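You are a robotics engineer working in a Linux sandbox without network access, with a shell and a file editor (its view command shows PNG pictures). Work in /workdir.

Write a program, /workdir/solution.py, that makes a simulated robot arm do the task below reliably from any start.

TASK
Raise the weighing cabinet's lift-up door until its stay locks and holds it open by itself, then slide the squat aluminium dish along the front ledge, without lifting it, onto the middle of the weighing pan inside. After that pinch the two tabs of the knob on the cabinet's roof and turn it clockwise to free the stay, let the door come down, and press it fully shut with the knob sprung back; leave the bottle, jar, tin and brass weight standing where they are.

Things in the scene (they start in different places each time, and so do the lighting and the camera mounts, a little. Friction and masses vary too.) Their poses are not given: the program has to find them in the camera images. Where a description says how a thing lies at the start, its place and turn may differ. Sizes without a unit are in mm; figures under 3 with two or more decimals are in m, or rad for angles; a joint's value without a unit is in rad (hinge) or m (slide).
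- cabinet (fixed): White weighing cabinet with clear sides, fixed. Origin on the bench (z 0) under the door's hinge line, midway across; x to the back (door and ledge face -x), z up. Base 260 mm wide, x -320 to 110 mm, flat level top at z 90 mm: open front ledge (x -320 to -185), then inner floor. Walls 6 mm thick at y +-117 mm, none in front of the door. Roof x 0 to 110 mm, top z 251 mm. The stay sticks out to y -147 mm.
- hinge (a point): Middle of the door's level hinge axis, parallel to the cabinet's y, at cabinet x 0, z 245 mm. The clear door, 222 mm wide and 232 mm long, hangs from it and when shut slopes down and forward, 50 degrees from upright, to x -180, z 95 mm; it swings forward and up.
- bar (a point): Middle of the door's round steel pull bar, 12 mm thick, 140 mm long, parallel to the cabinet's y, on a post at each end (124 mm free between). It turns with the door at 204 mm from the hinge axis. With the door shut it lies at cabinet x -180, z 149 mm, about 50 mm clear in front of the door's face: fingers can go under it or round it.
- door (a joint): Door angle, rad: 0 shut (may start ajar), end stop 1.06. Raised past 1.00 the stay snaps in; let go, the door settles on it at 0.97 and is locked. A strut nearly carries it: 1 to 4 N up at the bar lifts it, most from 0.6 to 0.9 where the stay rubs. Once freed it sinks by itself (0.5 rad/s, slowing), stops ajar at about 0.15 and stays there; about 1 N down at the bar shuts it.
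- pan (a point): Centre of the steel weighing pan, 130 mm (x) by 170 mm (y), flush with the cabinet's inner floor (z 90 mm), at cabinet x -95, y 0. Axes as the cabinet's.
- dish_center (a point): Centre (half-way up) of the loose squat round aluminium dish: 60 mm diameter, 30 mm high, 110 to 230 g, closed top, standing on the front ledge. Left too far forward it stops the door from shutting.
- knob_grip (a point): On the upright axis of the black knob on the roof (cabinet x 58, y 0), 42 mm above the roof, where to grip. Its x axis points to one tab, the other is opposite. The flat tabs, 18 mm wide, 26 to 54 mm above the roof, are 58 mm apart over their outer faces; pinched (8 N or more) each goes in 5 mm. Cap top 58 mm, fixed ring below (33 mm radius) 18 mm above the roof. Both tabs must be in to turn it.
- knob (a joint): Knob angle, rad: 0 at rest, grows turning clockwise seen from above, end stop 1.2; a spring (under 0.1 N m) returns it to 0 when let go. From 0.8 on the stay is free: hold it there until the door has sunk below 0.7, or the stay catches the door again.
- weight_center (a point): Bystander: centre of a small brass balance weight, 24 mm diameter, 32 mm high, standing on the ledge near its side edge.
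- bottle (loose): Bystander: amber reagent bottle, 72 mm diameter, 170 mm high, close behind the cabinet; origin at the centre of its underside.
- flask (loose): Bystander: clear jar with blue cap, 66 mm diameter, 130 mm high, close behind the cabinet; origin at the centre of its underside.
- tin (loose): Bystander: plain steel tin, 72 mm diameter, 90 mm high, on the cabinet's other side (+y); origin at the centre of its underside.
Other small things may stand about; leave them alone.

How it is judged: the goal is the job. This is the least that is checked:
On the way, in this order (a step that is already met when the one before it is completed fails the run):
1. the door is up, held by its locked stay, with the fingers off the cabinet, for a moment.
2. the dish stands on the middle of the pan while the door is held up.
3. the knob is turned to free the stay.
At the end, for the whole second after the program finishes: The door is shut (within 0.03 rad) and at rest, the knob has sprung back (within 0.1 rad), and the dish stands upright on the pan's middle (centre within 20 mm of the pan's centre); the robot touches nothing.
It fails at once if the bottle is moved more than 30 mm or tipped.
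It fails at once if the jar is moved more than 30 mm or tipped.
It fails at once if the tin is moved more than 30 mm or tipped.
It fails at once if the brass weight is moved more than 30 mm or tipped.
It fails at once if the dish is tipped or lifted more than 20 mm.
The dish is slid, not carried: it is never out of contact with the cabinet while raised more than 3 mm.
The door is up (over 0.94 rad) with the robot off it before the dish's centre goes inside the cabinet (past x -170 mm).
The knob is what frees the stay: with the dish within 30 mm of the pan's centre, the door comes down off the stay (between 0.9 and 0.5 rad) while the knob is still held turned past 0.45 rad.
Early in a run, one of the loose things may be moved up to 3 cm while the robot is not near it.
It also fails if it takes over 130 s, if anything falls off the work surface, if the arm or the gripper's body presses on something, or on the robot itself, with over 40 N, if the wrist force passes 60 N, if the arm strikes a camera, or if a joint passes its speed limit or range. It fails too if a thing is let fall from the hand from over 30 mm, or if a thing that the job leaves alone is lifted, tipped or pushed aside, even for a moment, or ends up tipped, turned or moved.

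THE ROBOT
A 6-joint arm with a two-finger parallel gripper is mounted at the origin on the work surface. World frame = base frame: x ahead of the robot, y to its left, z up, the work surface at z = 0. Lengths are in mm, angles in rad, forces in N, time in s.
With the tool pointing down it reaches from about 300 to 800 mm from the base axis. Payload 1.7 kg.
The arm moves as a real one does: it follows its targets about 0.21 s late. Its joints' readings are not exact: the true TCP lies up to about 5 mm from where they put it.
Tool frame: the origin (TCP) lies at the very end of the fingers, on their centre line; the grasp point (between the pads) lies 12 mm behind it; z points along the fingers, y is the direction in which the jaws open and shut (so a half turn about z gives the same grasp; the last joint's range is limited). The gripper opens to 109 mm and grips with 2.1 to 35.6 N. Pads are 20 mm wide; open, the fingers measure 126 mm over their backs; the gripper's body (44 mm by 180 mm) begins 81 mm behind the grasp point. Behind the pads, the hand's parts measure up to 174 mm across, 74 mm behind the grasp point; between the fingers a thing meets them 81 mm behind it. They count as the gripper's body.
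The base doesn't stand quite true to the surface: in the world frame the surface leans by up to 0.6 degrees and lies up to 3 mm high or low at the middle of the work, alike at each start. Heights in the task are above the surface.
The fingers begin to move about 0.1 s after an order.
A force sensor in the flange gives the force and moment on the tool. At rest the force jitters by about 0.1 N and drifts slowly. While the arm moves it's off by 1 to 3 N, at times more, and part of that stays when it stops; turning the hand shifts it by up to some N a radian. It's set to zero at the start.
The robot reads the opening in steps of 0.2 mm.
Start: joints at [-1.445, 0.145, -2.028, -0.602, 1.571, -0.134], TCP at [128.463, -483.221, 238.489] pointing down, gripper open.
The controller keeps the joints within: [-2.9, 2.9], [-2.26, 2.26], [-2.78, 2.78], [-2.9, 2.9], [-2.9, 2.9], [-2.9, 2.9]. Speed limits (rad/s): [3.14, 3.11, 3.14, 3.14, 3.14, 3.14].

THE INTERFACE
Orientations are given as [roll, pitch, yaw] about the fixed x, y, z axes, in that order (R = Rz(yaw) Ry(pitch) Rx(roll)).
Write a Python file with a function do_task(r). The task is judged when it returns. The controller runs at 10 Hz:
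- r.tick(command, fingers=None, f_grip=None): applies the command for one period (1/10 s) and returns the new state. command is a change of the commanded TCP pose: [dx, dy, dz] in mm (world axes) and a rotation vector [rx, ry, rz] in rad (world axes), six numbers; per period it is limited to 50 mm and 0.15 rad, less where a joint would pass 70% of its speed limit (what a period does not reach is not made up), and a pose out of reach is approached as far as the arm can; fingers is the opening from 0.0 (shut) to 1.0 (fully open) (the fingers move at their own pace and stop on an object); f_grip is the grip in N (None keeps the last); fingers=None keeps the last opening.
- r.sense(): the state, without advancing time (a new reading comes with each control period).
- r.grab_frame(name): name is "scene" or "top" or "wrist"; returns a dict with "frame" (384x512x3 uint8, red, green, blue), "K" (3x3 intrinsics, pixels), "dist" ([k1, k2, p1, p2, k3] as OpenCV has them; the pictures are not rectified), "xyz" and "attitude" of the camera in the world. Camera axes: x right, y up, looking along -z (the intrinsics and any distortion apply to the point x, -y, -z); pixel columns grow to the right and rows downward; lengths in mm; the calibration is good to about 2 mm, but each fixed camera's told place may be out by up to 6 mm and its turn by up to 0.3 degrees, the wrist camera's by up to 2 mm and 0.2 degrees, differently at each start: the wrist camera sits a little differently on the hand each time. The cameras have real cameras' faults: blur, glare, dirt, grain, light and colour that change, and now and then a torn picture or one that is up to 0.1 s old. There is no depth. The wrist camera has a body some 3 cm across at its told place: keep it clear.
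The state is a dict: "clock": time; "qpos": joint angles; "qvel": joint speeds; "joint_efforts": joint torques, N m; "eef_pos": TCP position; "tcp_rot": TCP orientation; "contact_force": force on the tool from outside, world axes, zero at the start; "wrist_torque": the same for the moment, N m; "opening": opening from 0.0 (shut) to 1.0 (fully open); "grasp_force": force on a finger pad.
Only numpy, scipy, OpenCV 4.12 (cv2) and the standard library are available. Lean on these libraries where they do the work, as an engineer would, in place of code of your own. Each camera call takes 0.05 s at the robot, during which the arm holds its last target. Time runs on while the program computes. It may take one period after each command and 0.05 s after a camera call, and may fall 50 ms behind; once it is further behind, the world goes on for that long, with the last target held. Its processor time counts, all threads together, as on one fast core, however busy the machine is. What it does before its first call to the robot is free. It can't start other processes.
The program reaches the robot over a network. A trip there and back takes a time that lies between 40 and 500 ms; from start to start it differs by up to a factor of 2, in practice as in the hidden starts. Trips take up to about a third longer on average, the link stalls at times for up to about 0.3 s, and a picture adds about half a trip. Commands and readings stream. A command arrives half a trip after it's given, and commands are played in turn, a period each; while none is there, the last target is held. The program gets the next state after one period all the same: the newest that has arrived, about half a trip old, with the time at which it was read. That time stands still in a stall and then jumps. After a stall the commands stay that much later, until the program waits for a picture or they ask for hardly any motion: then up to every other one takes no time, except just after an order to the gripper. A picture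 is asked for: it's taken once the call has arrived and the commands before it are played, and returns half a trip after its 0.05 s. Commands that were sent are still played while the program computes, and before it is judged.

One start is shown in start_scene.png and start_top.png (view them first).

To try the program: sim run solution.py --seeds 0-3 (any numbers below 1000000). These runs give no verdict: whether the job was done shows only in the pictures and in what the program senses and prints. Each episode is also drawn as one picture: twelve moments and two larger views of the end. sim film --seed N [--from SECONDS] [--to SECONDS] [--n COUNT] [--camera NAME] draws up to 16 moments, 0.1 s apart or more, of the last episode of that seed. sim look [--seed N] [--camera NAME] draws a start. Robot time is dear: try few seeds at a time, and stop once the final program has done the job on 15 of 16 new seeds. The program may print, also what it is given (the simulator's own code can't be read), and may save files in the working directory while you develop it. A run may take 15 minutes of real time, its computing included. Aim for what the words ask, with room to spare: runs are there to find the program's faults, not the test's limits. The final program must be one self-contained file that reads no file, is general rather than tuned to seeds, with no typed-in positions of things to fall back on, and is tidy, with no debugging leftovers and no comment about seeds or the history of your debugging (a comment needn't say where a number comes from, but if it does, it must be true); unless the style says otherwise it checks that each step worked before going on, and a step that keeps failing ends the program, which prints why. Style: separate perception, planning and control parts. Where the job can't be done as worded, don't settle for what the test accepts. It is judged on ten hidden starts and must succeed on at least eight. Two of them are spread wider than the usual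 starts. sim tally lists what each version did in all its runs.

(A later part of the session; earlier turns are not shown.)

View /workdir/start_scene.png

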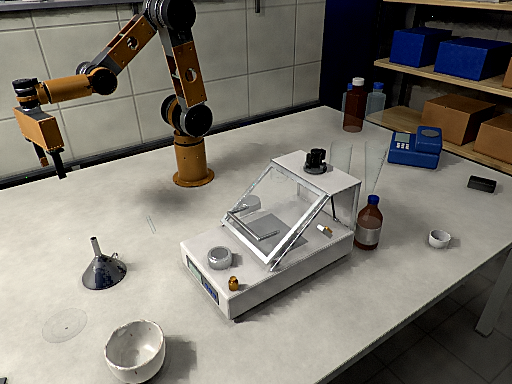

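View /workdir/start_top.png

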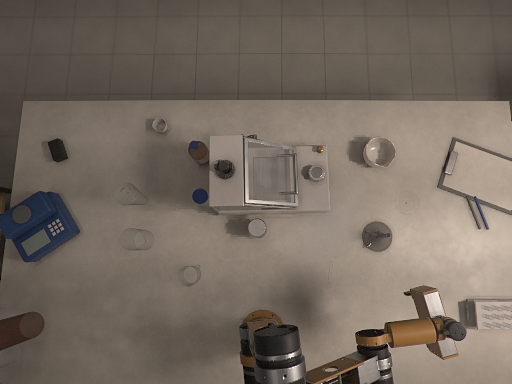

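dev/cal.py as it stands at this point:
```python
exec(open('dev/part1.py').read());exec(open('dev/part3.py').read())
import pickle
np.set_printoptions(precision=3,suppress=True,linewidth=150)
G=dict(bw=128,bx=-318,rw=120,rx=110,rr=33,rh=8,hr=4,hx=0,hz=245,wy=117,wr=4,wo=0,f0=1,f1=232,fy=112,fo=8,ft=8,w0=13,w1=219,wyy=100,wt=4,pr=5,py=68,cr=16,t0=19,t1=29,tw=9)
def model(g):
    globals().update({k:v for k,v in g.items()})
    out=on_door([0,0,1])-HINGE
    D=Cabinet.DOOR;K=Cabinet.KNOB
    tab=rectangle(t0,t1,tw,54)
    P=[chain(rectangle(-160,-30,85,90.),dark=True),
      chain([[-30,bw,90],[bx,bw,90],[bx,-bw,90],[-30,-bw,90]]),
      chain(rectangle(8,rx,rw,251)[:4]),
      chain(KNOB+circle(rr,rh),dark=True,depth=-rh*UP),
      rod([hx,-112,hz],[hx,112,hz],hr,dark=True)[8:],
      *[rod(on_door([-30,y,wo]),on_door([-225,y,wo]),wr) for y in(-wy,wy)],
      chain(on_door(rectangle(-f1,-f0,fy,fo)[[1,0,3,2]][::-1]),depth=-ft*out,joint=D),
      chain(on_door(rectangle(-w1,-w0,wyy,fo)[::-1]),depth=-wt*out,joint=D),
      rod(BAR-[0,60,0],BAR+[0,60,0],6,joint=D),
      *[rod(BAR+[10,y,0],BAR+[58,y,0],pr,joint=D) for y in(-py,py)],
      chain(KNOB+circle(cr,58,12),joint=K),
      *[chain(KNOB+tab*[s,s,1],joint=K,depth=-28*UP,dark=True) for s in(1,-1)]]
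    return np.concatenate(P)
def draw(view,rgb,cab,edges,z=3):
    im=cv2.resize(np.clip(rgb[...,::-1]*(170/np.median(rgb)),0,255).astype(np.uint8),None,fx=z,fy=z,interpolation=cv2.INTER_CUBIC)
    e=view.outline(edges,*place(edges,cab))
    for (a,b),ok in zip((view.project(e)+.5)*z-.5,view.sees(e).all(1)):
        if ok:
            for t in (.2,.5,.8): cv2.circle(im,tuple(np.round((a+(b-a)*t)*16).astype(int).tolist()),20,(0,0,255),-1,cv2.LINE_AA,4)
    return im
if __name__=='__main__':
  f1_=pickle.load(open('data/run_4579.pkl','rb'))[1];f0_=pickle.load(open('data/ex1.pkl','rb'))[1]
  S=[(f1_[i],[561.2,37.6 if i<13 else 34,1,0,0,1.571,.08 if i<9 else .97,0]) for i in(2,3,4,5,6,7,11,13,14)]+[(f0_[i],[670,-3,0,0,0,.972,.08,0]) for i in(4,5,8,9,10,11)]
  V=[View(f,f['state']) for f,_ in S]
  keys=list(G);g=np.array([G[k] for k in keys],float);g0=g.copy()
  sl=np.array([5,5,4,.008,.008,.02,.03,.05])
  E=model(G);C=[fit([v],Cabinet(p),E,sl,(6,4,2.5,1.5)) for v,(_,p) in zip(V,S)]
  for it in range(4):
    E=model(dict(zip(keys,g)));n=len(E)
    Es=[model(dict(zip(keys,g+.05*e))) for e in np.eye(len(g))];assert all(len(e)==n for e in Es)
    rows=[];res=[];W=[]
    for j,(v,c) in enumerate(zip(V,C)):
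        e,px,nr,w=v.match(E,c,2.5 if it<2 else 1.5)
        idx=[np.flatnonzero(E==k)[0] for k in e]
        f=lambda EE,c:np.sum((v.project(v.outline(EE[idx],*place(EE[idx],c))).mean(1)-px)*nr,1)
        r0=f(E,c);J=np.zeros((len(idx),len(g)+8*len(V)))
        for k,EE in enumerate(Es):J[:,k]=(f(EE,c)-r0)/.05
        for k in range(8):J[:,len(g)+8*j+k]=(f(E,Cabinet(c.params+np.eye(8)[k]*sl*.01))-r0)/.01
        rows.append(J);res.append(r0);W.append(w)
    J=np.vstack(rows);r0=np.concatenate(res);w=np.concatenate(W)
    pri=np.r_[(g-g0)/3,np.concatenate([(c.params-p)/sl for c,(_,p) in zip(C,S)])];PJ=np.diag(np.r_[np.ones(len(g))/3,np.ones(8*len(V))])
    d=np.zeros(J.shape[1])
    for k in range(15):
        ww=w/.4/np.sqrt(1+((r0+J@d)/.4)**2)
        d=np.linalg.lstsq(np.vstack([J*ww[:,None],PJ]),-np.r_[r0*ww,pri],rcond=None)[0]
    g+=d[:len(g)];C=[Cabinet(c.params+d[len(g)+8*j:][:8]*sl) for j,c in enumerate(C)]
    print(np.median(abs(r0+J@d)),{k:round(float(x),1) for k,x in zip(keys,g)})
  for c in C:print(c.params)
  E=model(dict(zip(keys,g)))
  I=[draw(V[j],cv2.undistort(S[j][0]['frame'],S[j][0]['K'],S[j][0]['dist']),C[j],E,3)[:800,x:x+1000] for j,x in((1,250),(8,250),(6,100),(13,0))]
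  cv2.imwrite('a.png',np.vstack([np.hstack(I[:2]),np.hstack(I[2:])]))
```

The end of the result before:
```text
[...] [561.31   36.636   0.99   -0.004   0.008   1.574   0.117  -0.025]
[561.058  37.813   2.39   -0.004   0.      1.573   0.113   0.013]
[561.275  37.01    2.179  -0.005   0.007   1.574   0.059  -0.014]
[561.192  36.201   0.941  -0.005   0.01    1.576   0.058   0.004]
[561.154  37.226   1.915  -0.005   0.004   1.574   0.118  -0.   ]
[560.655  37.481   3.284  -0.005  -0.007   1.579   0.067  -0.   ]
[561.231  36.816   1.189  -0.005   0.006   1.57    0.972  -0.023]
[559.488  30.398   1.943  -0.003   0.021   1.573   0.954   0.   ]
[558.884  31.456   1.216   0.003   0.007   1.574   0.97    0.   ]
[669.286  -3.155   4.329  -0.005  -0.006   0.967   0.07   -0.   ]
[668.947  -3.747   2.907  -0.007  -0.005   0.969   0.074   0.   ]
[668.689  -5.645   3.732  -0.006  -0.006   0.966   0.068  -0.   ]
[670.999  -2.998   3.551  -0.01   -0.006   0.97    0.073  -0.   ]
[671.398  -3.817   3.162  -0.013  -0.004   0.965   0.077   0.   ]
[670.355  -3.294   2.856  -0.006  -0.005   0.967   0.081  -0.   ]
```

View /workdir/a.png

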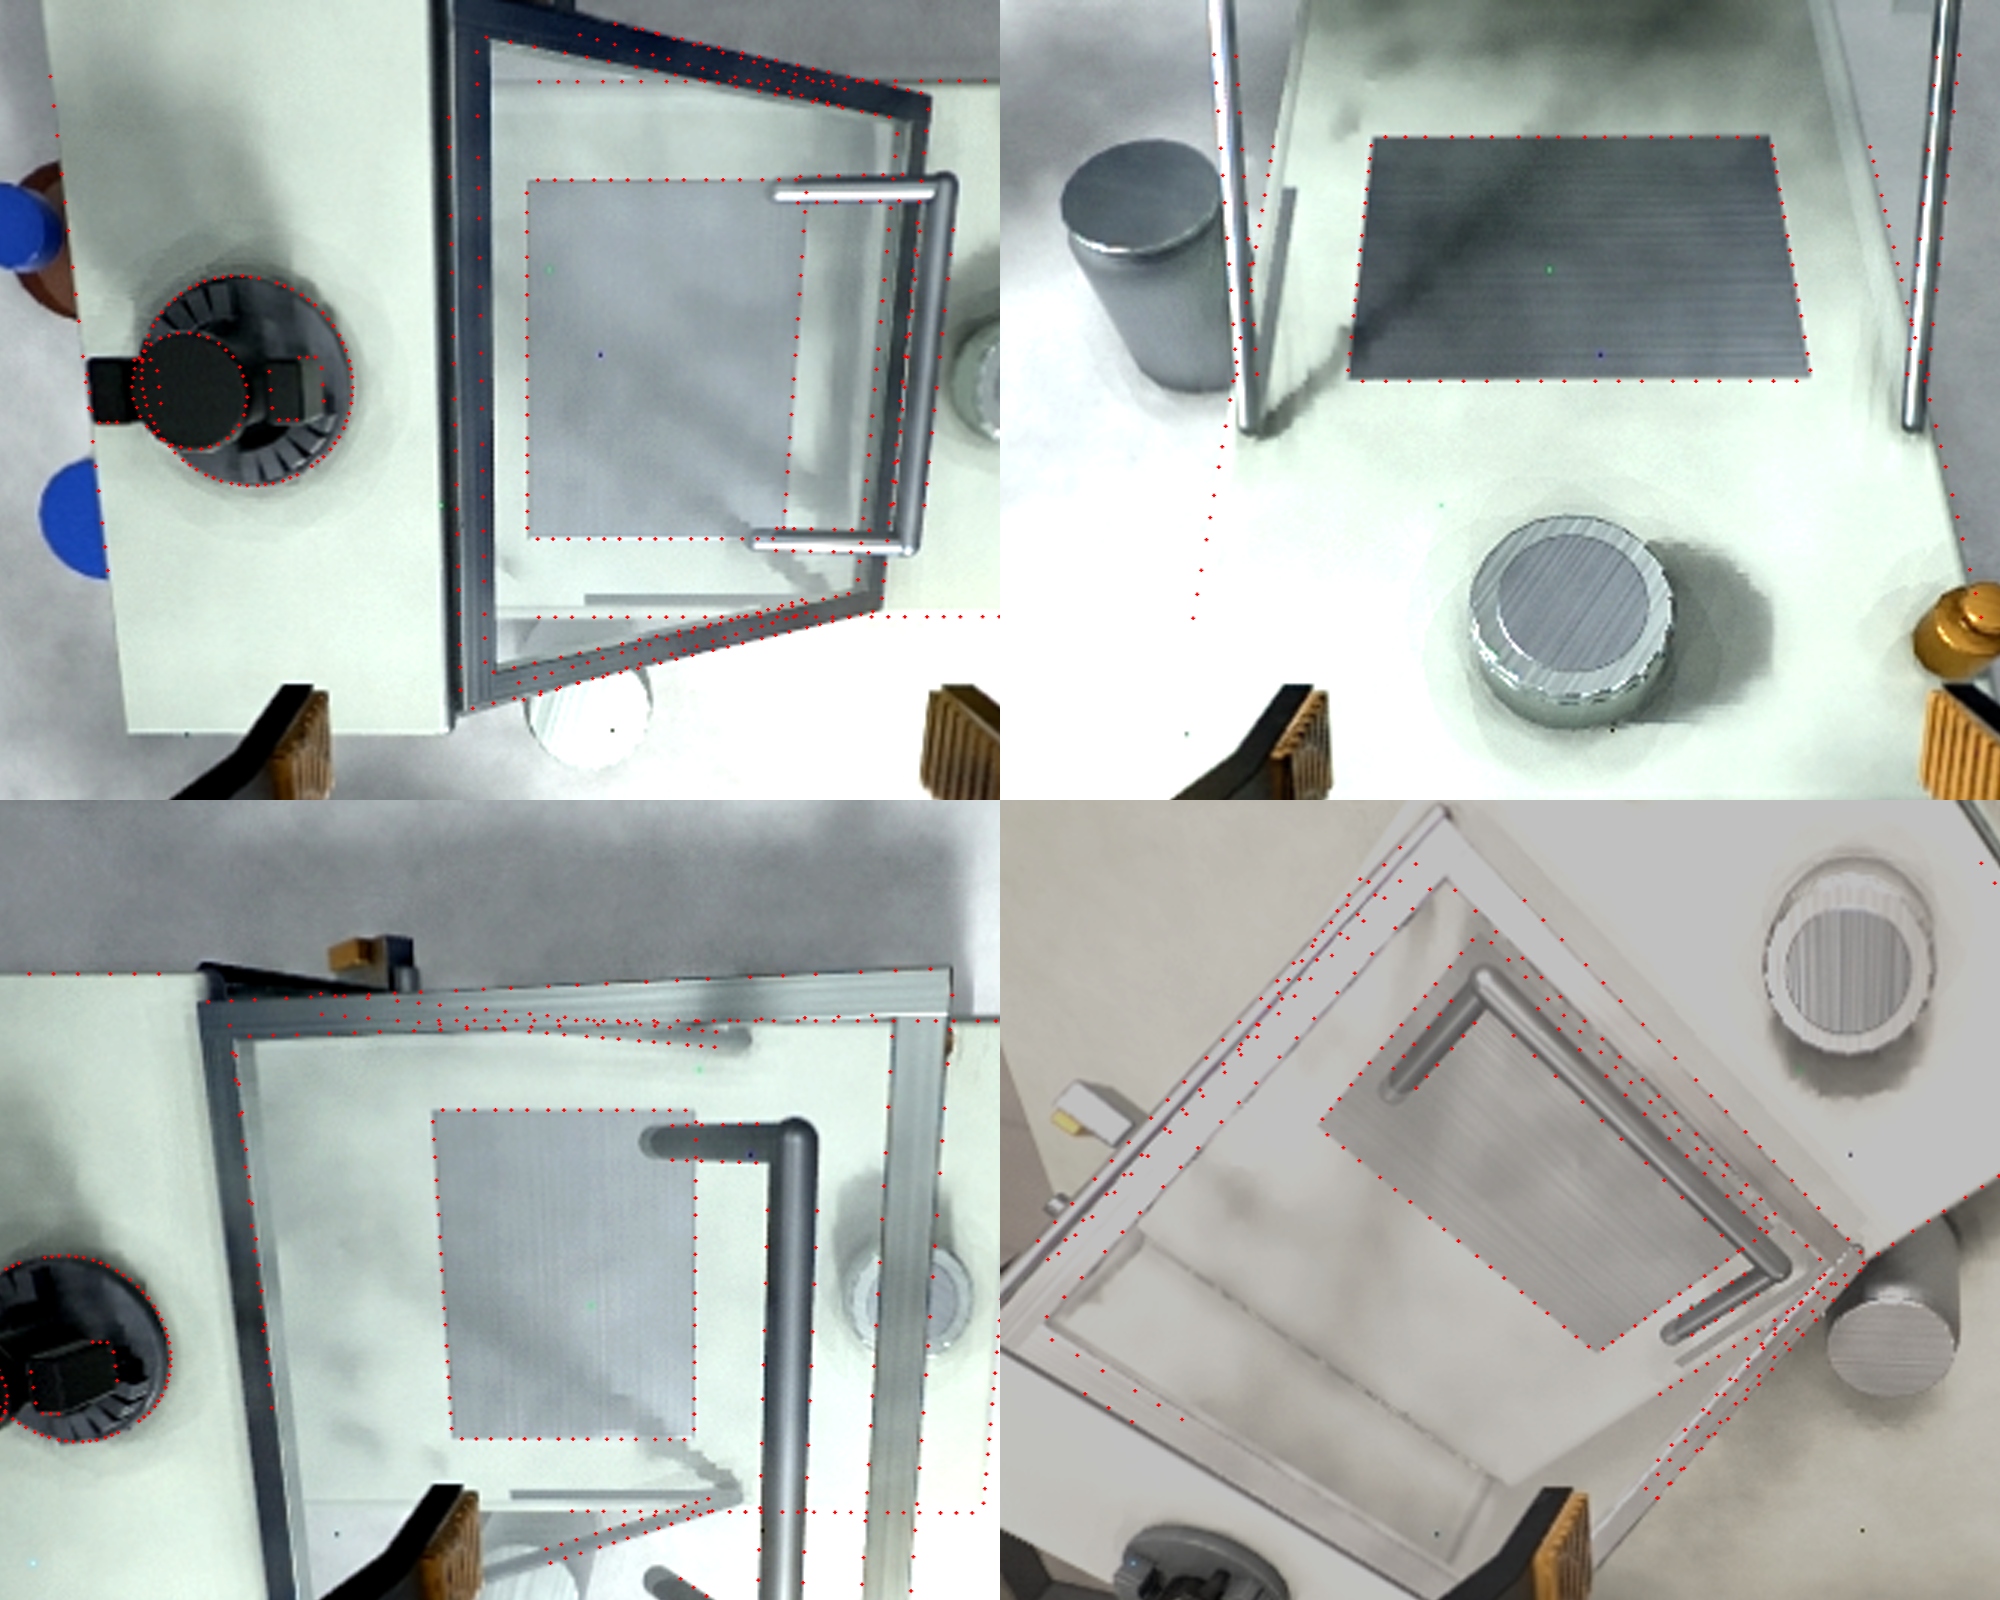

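```bash
cd /workdir; python3 - <<'E'
s=open('dev/cal.py').read()
s=s.replace("G=dict(bw=128,bx=-318,rw=120,rx=110,rr=33,rh=8,hr=4,hx=0,hz=245,wy=117,wr=4,wo=0,f0=1,f1=232,fy=112,fo=8,ft=8,w0=13,w1=219,wyy=100,wt=4,pr=5,py=68,cr=16,t0=19,t1=29,tw=9)",
"G=dict(bw=127,bx=-318,rw=121,rx=111,rr=32.5,rh=8,hx=2,wy=117,wr=3.5,wo=0,f0=1,f1=232,fy=112,fo=8,ft=7,w0=13,w1=219,wyy=101,wt=4,pr=5,py=69,cr=15.5,t0=20,t1=28.5,tw=8.5)")
s=s.replace("rod([hx,-112,hz],[hx,112,hz],hr,dark=True)[8:],","line([hx,-112,251],[hx,112,251],dark=True),")
s=s.replace("C=[fit([v],Cabinet(p),E,sl,(6,4,2.5,1.5)) for v,(_,p) in zip(V,S)]","""C=[]
  for v,(_,p) in zip(V,S):
    c=fit([v],Cabinet(p),E[E['joint']==0],sl*[1,1,1,1,1,1,0,0],(6,4,2.5,1.5))
    d,sc=scan_joint([(v,c)],6,E[E['joint']==6],np.arange(-.02,1.08,.004));k,s2=scan_joint([(v,c)],7,E[E['joint']==7],np.arange(-1.57,1.57,.03));print(d,sc,k,s2,v.support(E[E['joint']==0],*place(E[E['joint']==0],c)))
    C.append(fit([v],c.with_joint(6,d),E,sl,(2,1.5)))""")
open('dev/cal.py','w').write(s)
E
python3 dev/cal.py
```

View /workdir/a.png

```text
0.128 0.7028736574936141 0.4100000000000017 0.3946037432998894 0.5152685877925937
0.12400000000000001 0.6391557986196688 0.05000000000000138 0.4978904761173452 0.5524723375915956
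0.116 0.5625471895319324 -0.009999999999998677 0.5220945817355835 0.47641023526591264
0.128 0.5772069631180095 -0.009999999999998677 0.4730291879037365 0.4026744153833631
0.128 0.7052686742668776 -1.57 0.0 0.5272061398099138
0.14 0.7093552084142432 -1.57 0.0 0.5119843355903052
0.988 0.7531752643401802 -0.0399999999999987 0.4976067696856186 0.5369865299481367
0.992 0.7193607165022554 -1.57 0.0 0.45714479897232874
-0.02 0.34480622508073216 -1.57 0.0 0.7611519221877611
0.088 0.6334298457632644 -1.57 0.0 0.5942903874243459
0.076 0.536748829955558 -1.57 0.0 0.5255235009878862
0.08 0.5522164091203922 -1.57 0.0 0.6204493008300039
0.116 0.6468954686354071 -1.57 0.0 0.4299861683426855
0.116 0.6769863614237015 -1.57 0.0 0.5955638560675737
0.096 0.5316867560322311 -1.57 0.0 0.3904082935548682
0.3149131508064186 {'bw': 126.7, 'bx': -318.0, 'rw': 121.6, 'rx': 111.5, 'rr': 32.4, 'rh': 7.8, 'hx': 2.0, 'wy': 116.8, 'wr': 3.6, 'wo': 0.7, 'f0': 1.0, 'f1': 233.2, 'fy': 112.7, 'fo': 9.4, 'ft': 6.1, 'w0': 12.4, 'w1': 218.7, 'wyy': 102.2, 'wt': 2.8, 'pr': 4.8, 'py': 69.9, 'cr': 15.2, 't0': 19.9, 't1': 27.8, 'tw': 8.2}
0.29088929442088673 {'bw': 126.3, 'bx': -317.9, 'rw': 121.7, 'rx': 111.5, 'rr': 32.4, 'rh': 7.7, 'hx': 2.0, 'wy': 116.5, 'wr': 3.5, 'wo': 1.2, 'f0': 1.0, 'f1': 233.3, 'fy': 112.7, 'fo': 9.7, 'ft': 6.6, 'w0': 13.0, 'w1': 218.8, 'wyy': 102.2, 'wt': 2.5, 'pr': 4.8, 'py': 70.0, 'cr': 15.2, 't0': 20.0, 't1': 27.8, 'tw': 7.9}
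0.2561207745552717 {'bw': 126.1, 'bx': -317.9, 'rw': 121.7, 'rx': 111.6, 'rr': 32.5, 'rh': 7.7, 'hx': 2.0, 'wy': 116.5, 'wr': 3.4, 'wo': 1.3, 'f0': 1.0, 'f1': 233.3, 'fy': 112.8, 'fo': 9.6, 'ft': 6.6, 'w0': 13.7, 'w1': 218.9, 'wyy': 102.1, 'wt': 1.8, 'pr': 4.8, 'py': 70.0, 'cr': 15.2, 't0': 20.2, 't1': 27.8, 'tw': 7.9}
0.24431311883915918 {'bw': 125.9, 'bx': -317.8, 'rw': 121.7, 'rx': 111.6, 'rr': 32.5, 'rh': 7.6, 'hx': 1.8, 'wy': 116.4, 'wr': 3.4, 'wo': 1.4, 'f0': 1.0, 'f1': 233.3, 'fy': 112.8, 'fo': 9.8, 'ft': 6.8, 'w0': 14.1, 'w1': 219.1, 'wyy': 102.0, 'wt': 1.6, 'pr': 4.8, 'py': 69.9, 'cr': 15.2, 't0': 20.3, 't1': 27.8, 'tw': 7.9}
[561.232  36.526   1.168  -0.004   0.008   1.575   0.115  -0.021]
[561.264  37.612   1.909  -0.005   0.002   1.572   0.114   0.013]
[561.135  37.007   2.252  -0.005   0.006   1.574   0.113  -0.014]
[561.277  36.465   1.387  -0.007   0.008   1.573   0.114   0.016]
[561.103  37.231   2.628  -0.004   0.002   1.572   0.112   0.   ]
[560.829  37.451   2.017  -0.003   0.001   1.57    0.115   0.   ]
[561.331  36.637   1.304  -0.006   0.008   1.57    0.968  -0.025]
[559.615  30.413   0.995  -0.004   0.021   1.573   0.958   0.   ]
[559.075  31.424   1.481   0.005   0.006   1.571   0.97    0.   ]
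[669.256  -3.308   4.49   -0.005  -0.005   0.967   0.07    0.   ]
[668.929  -3.891   3.39   -0.008  -0.004   0.967   0.074  -0.   ]
[668.706  -6.384   2.58   -0.008   0.002   0.964   0.077   0.   ]
[670.955  -1.439   2.404  -0.005  -0.018   0.968   0.102  -0.   ]
[671.336  -3.387   2.584  -0.009  -0.005   0.964   0.082  -0.   ]
[670.202  -3.662   2.991  -0.006  -0.004   0.967   0.079   0.   ]
```

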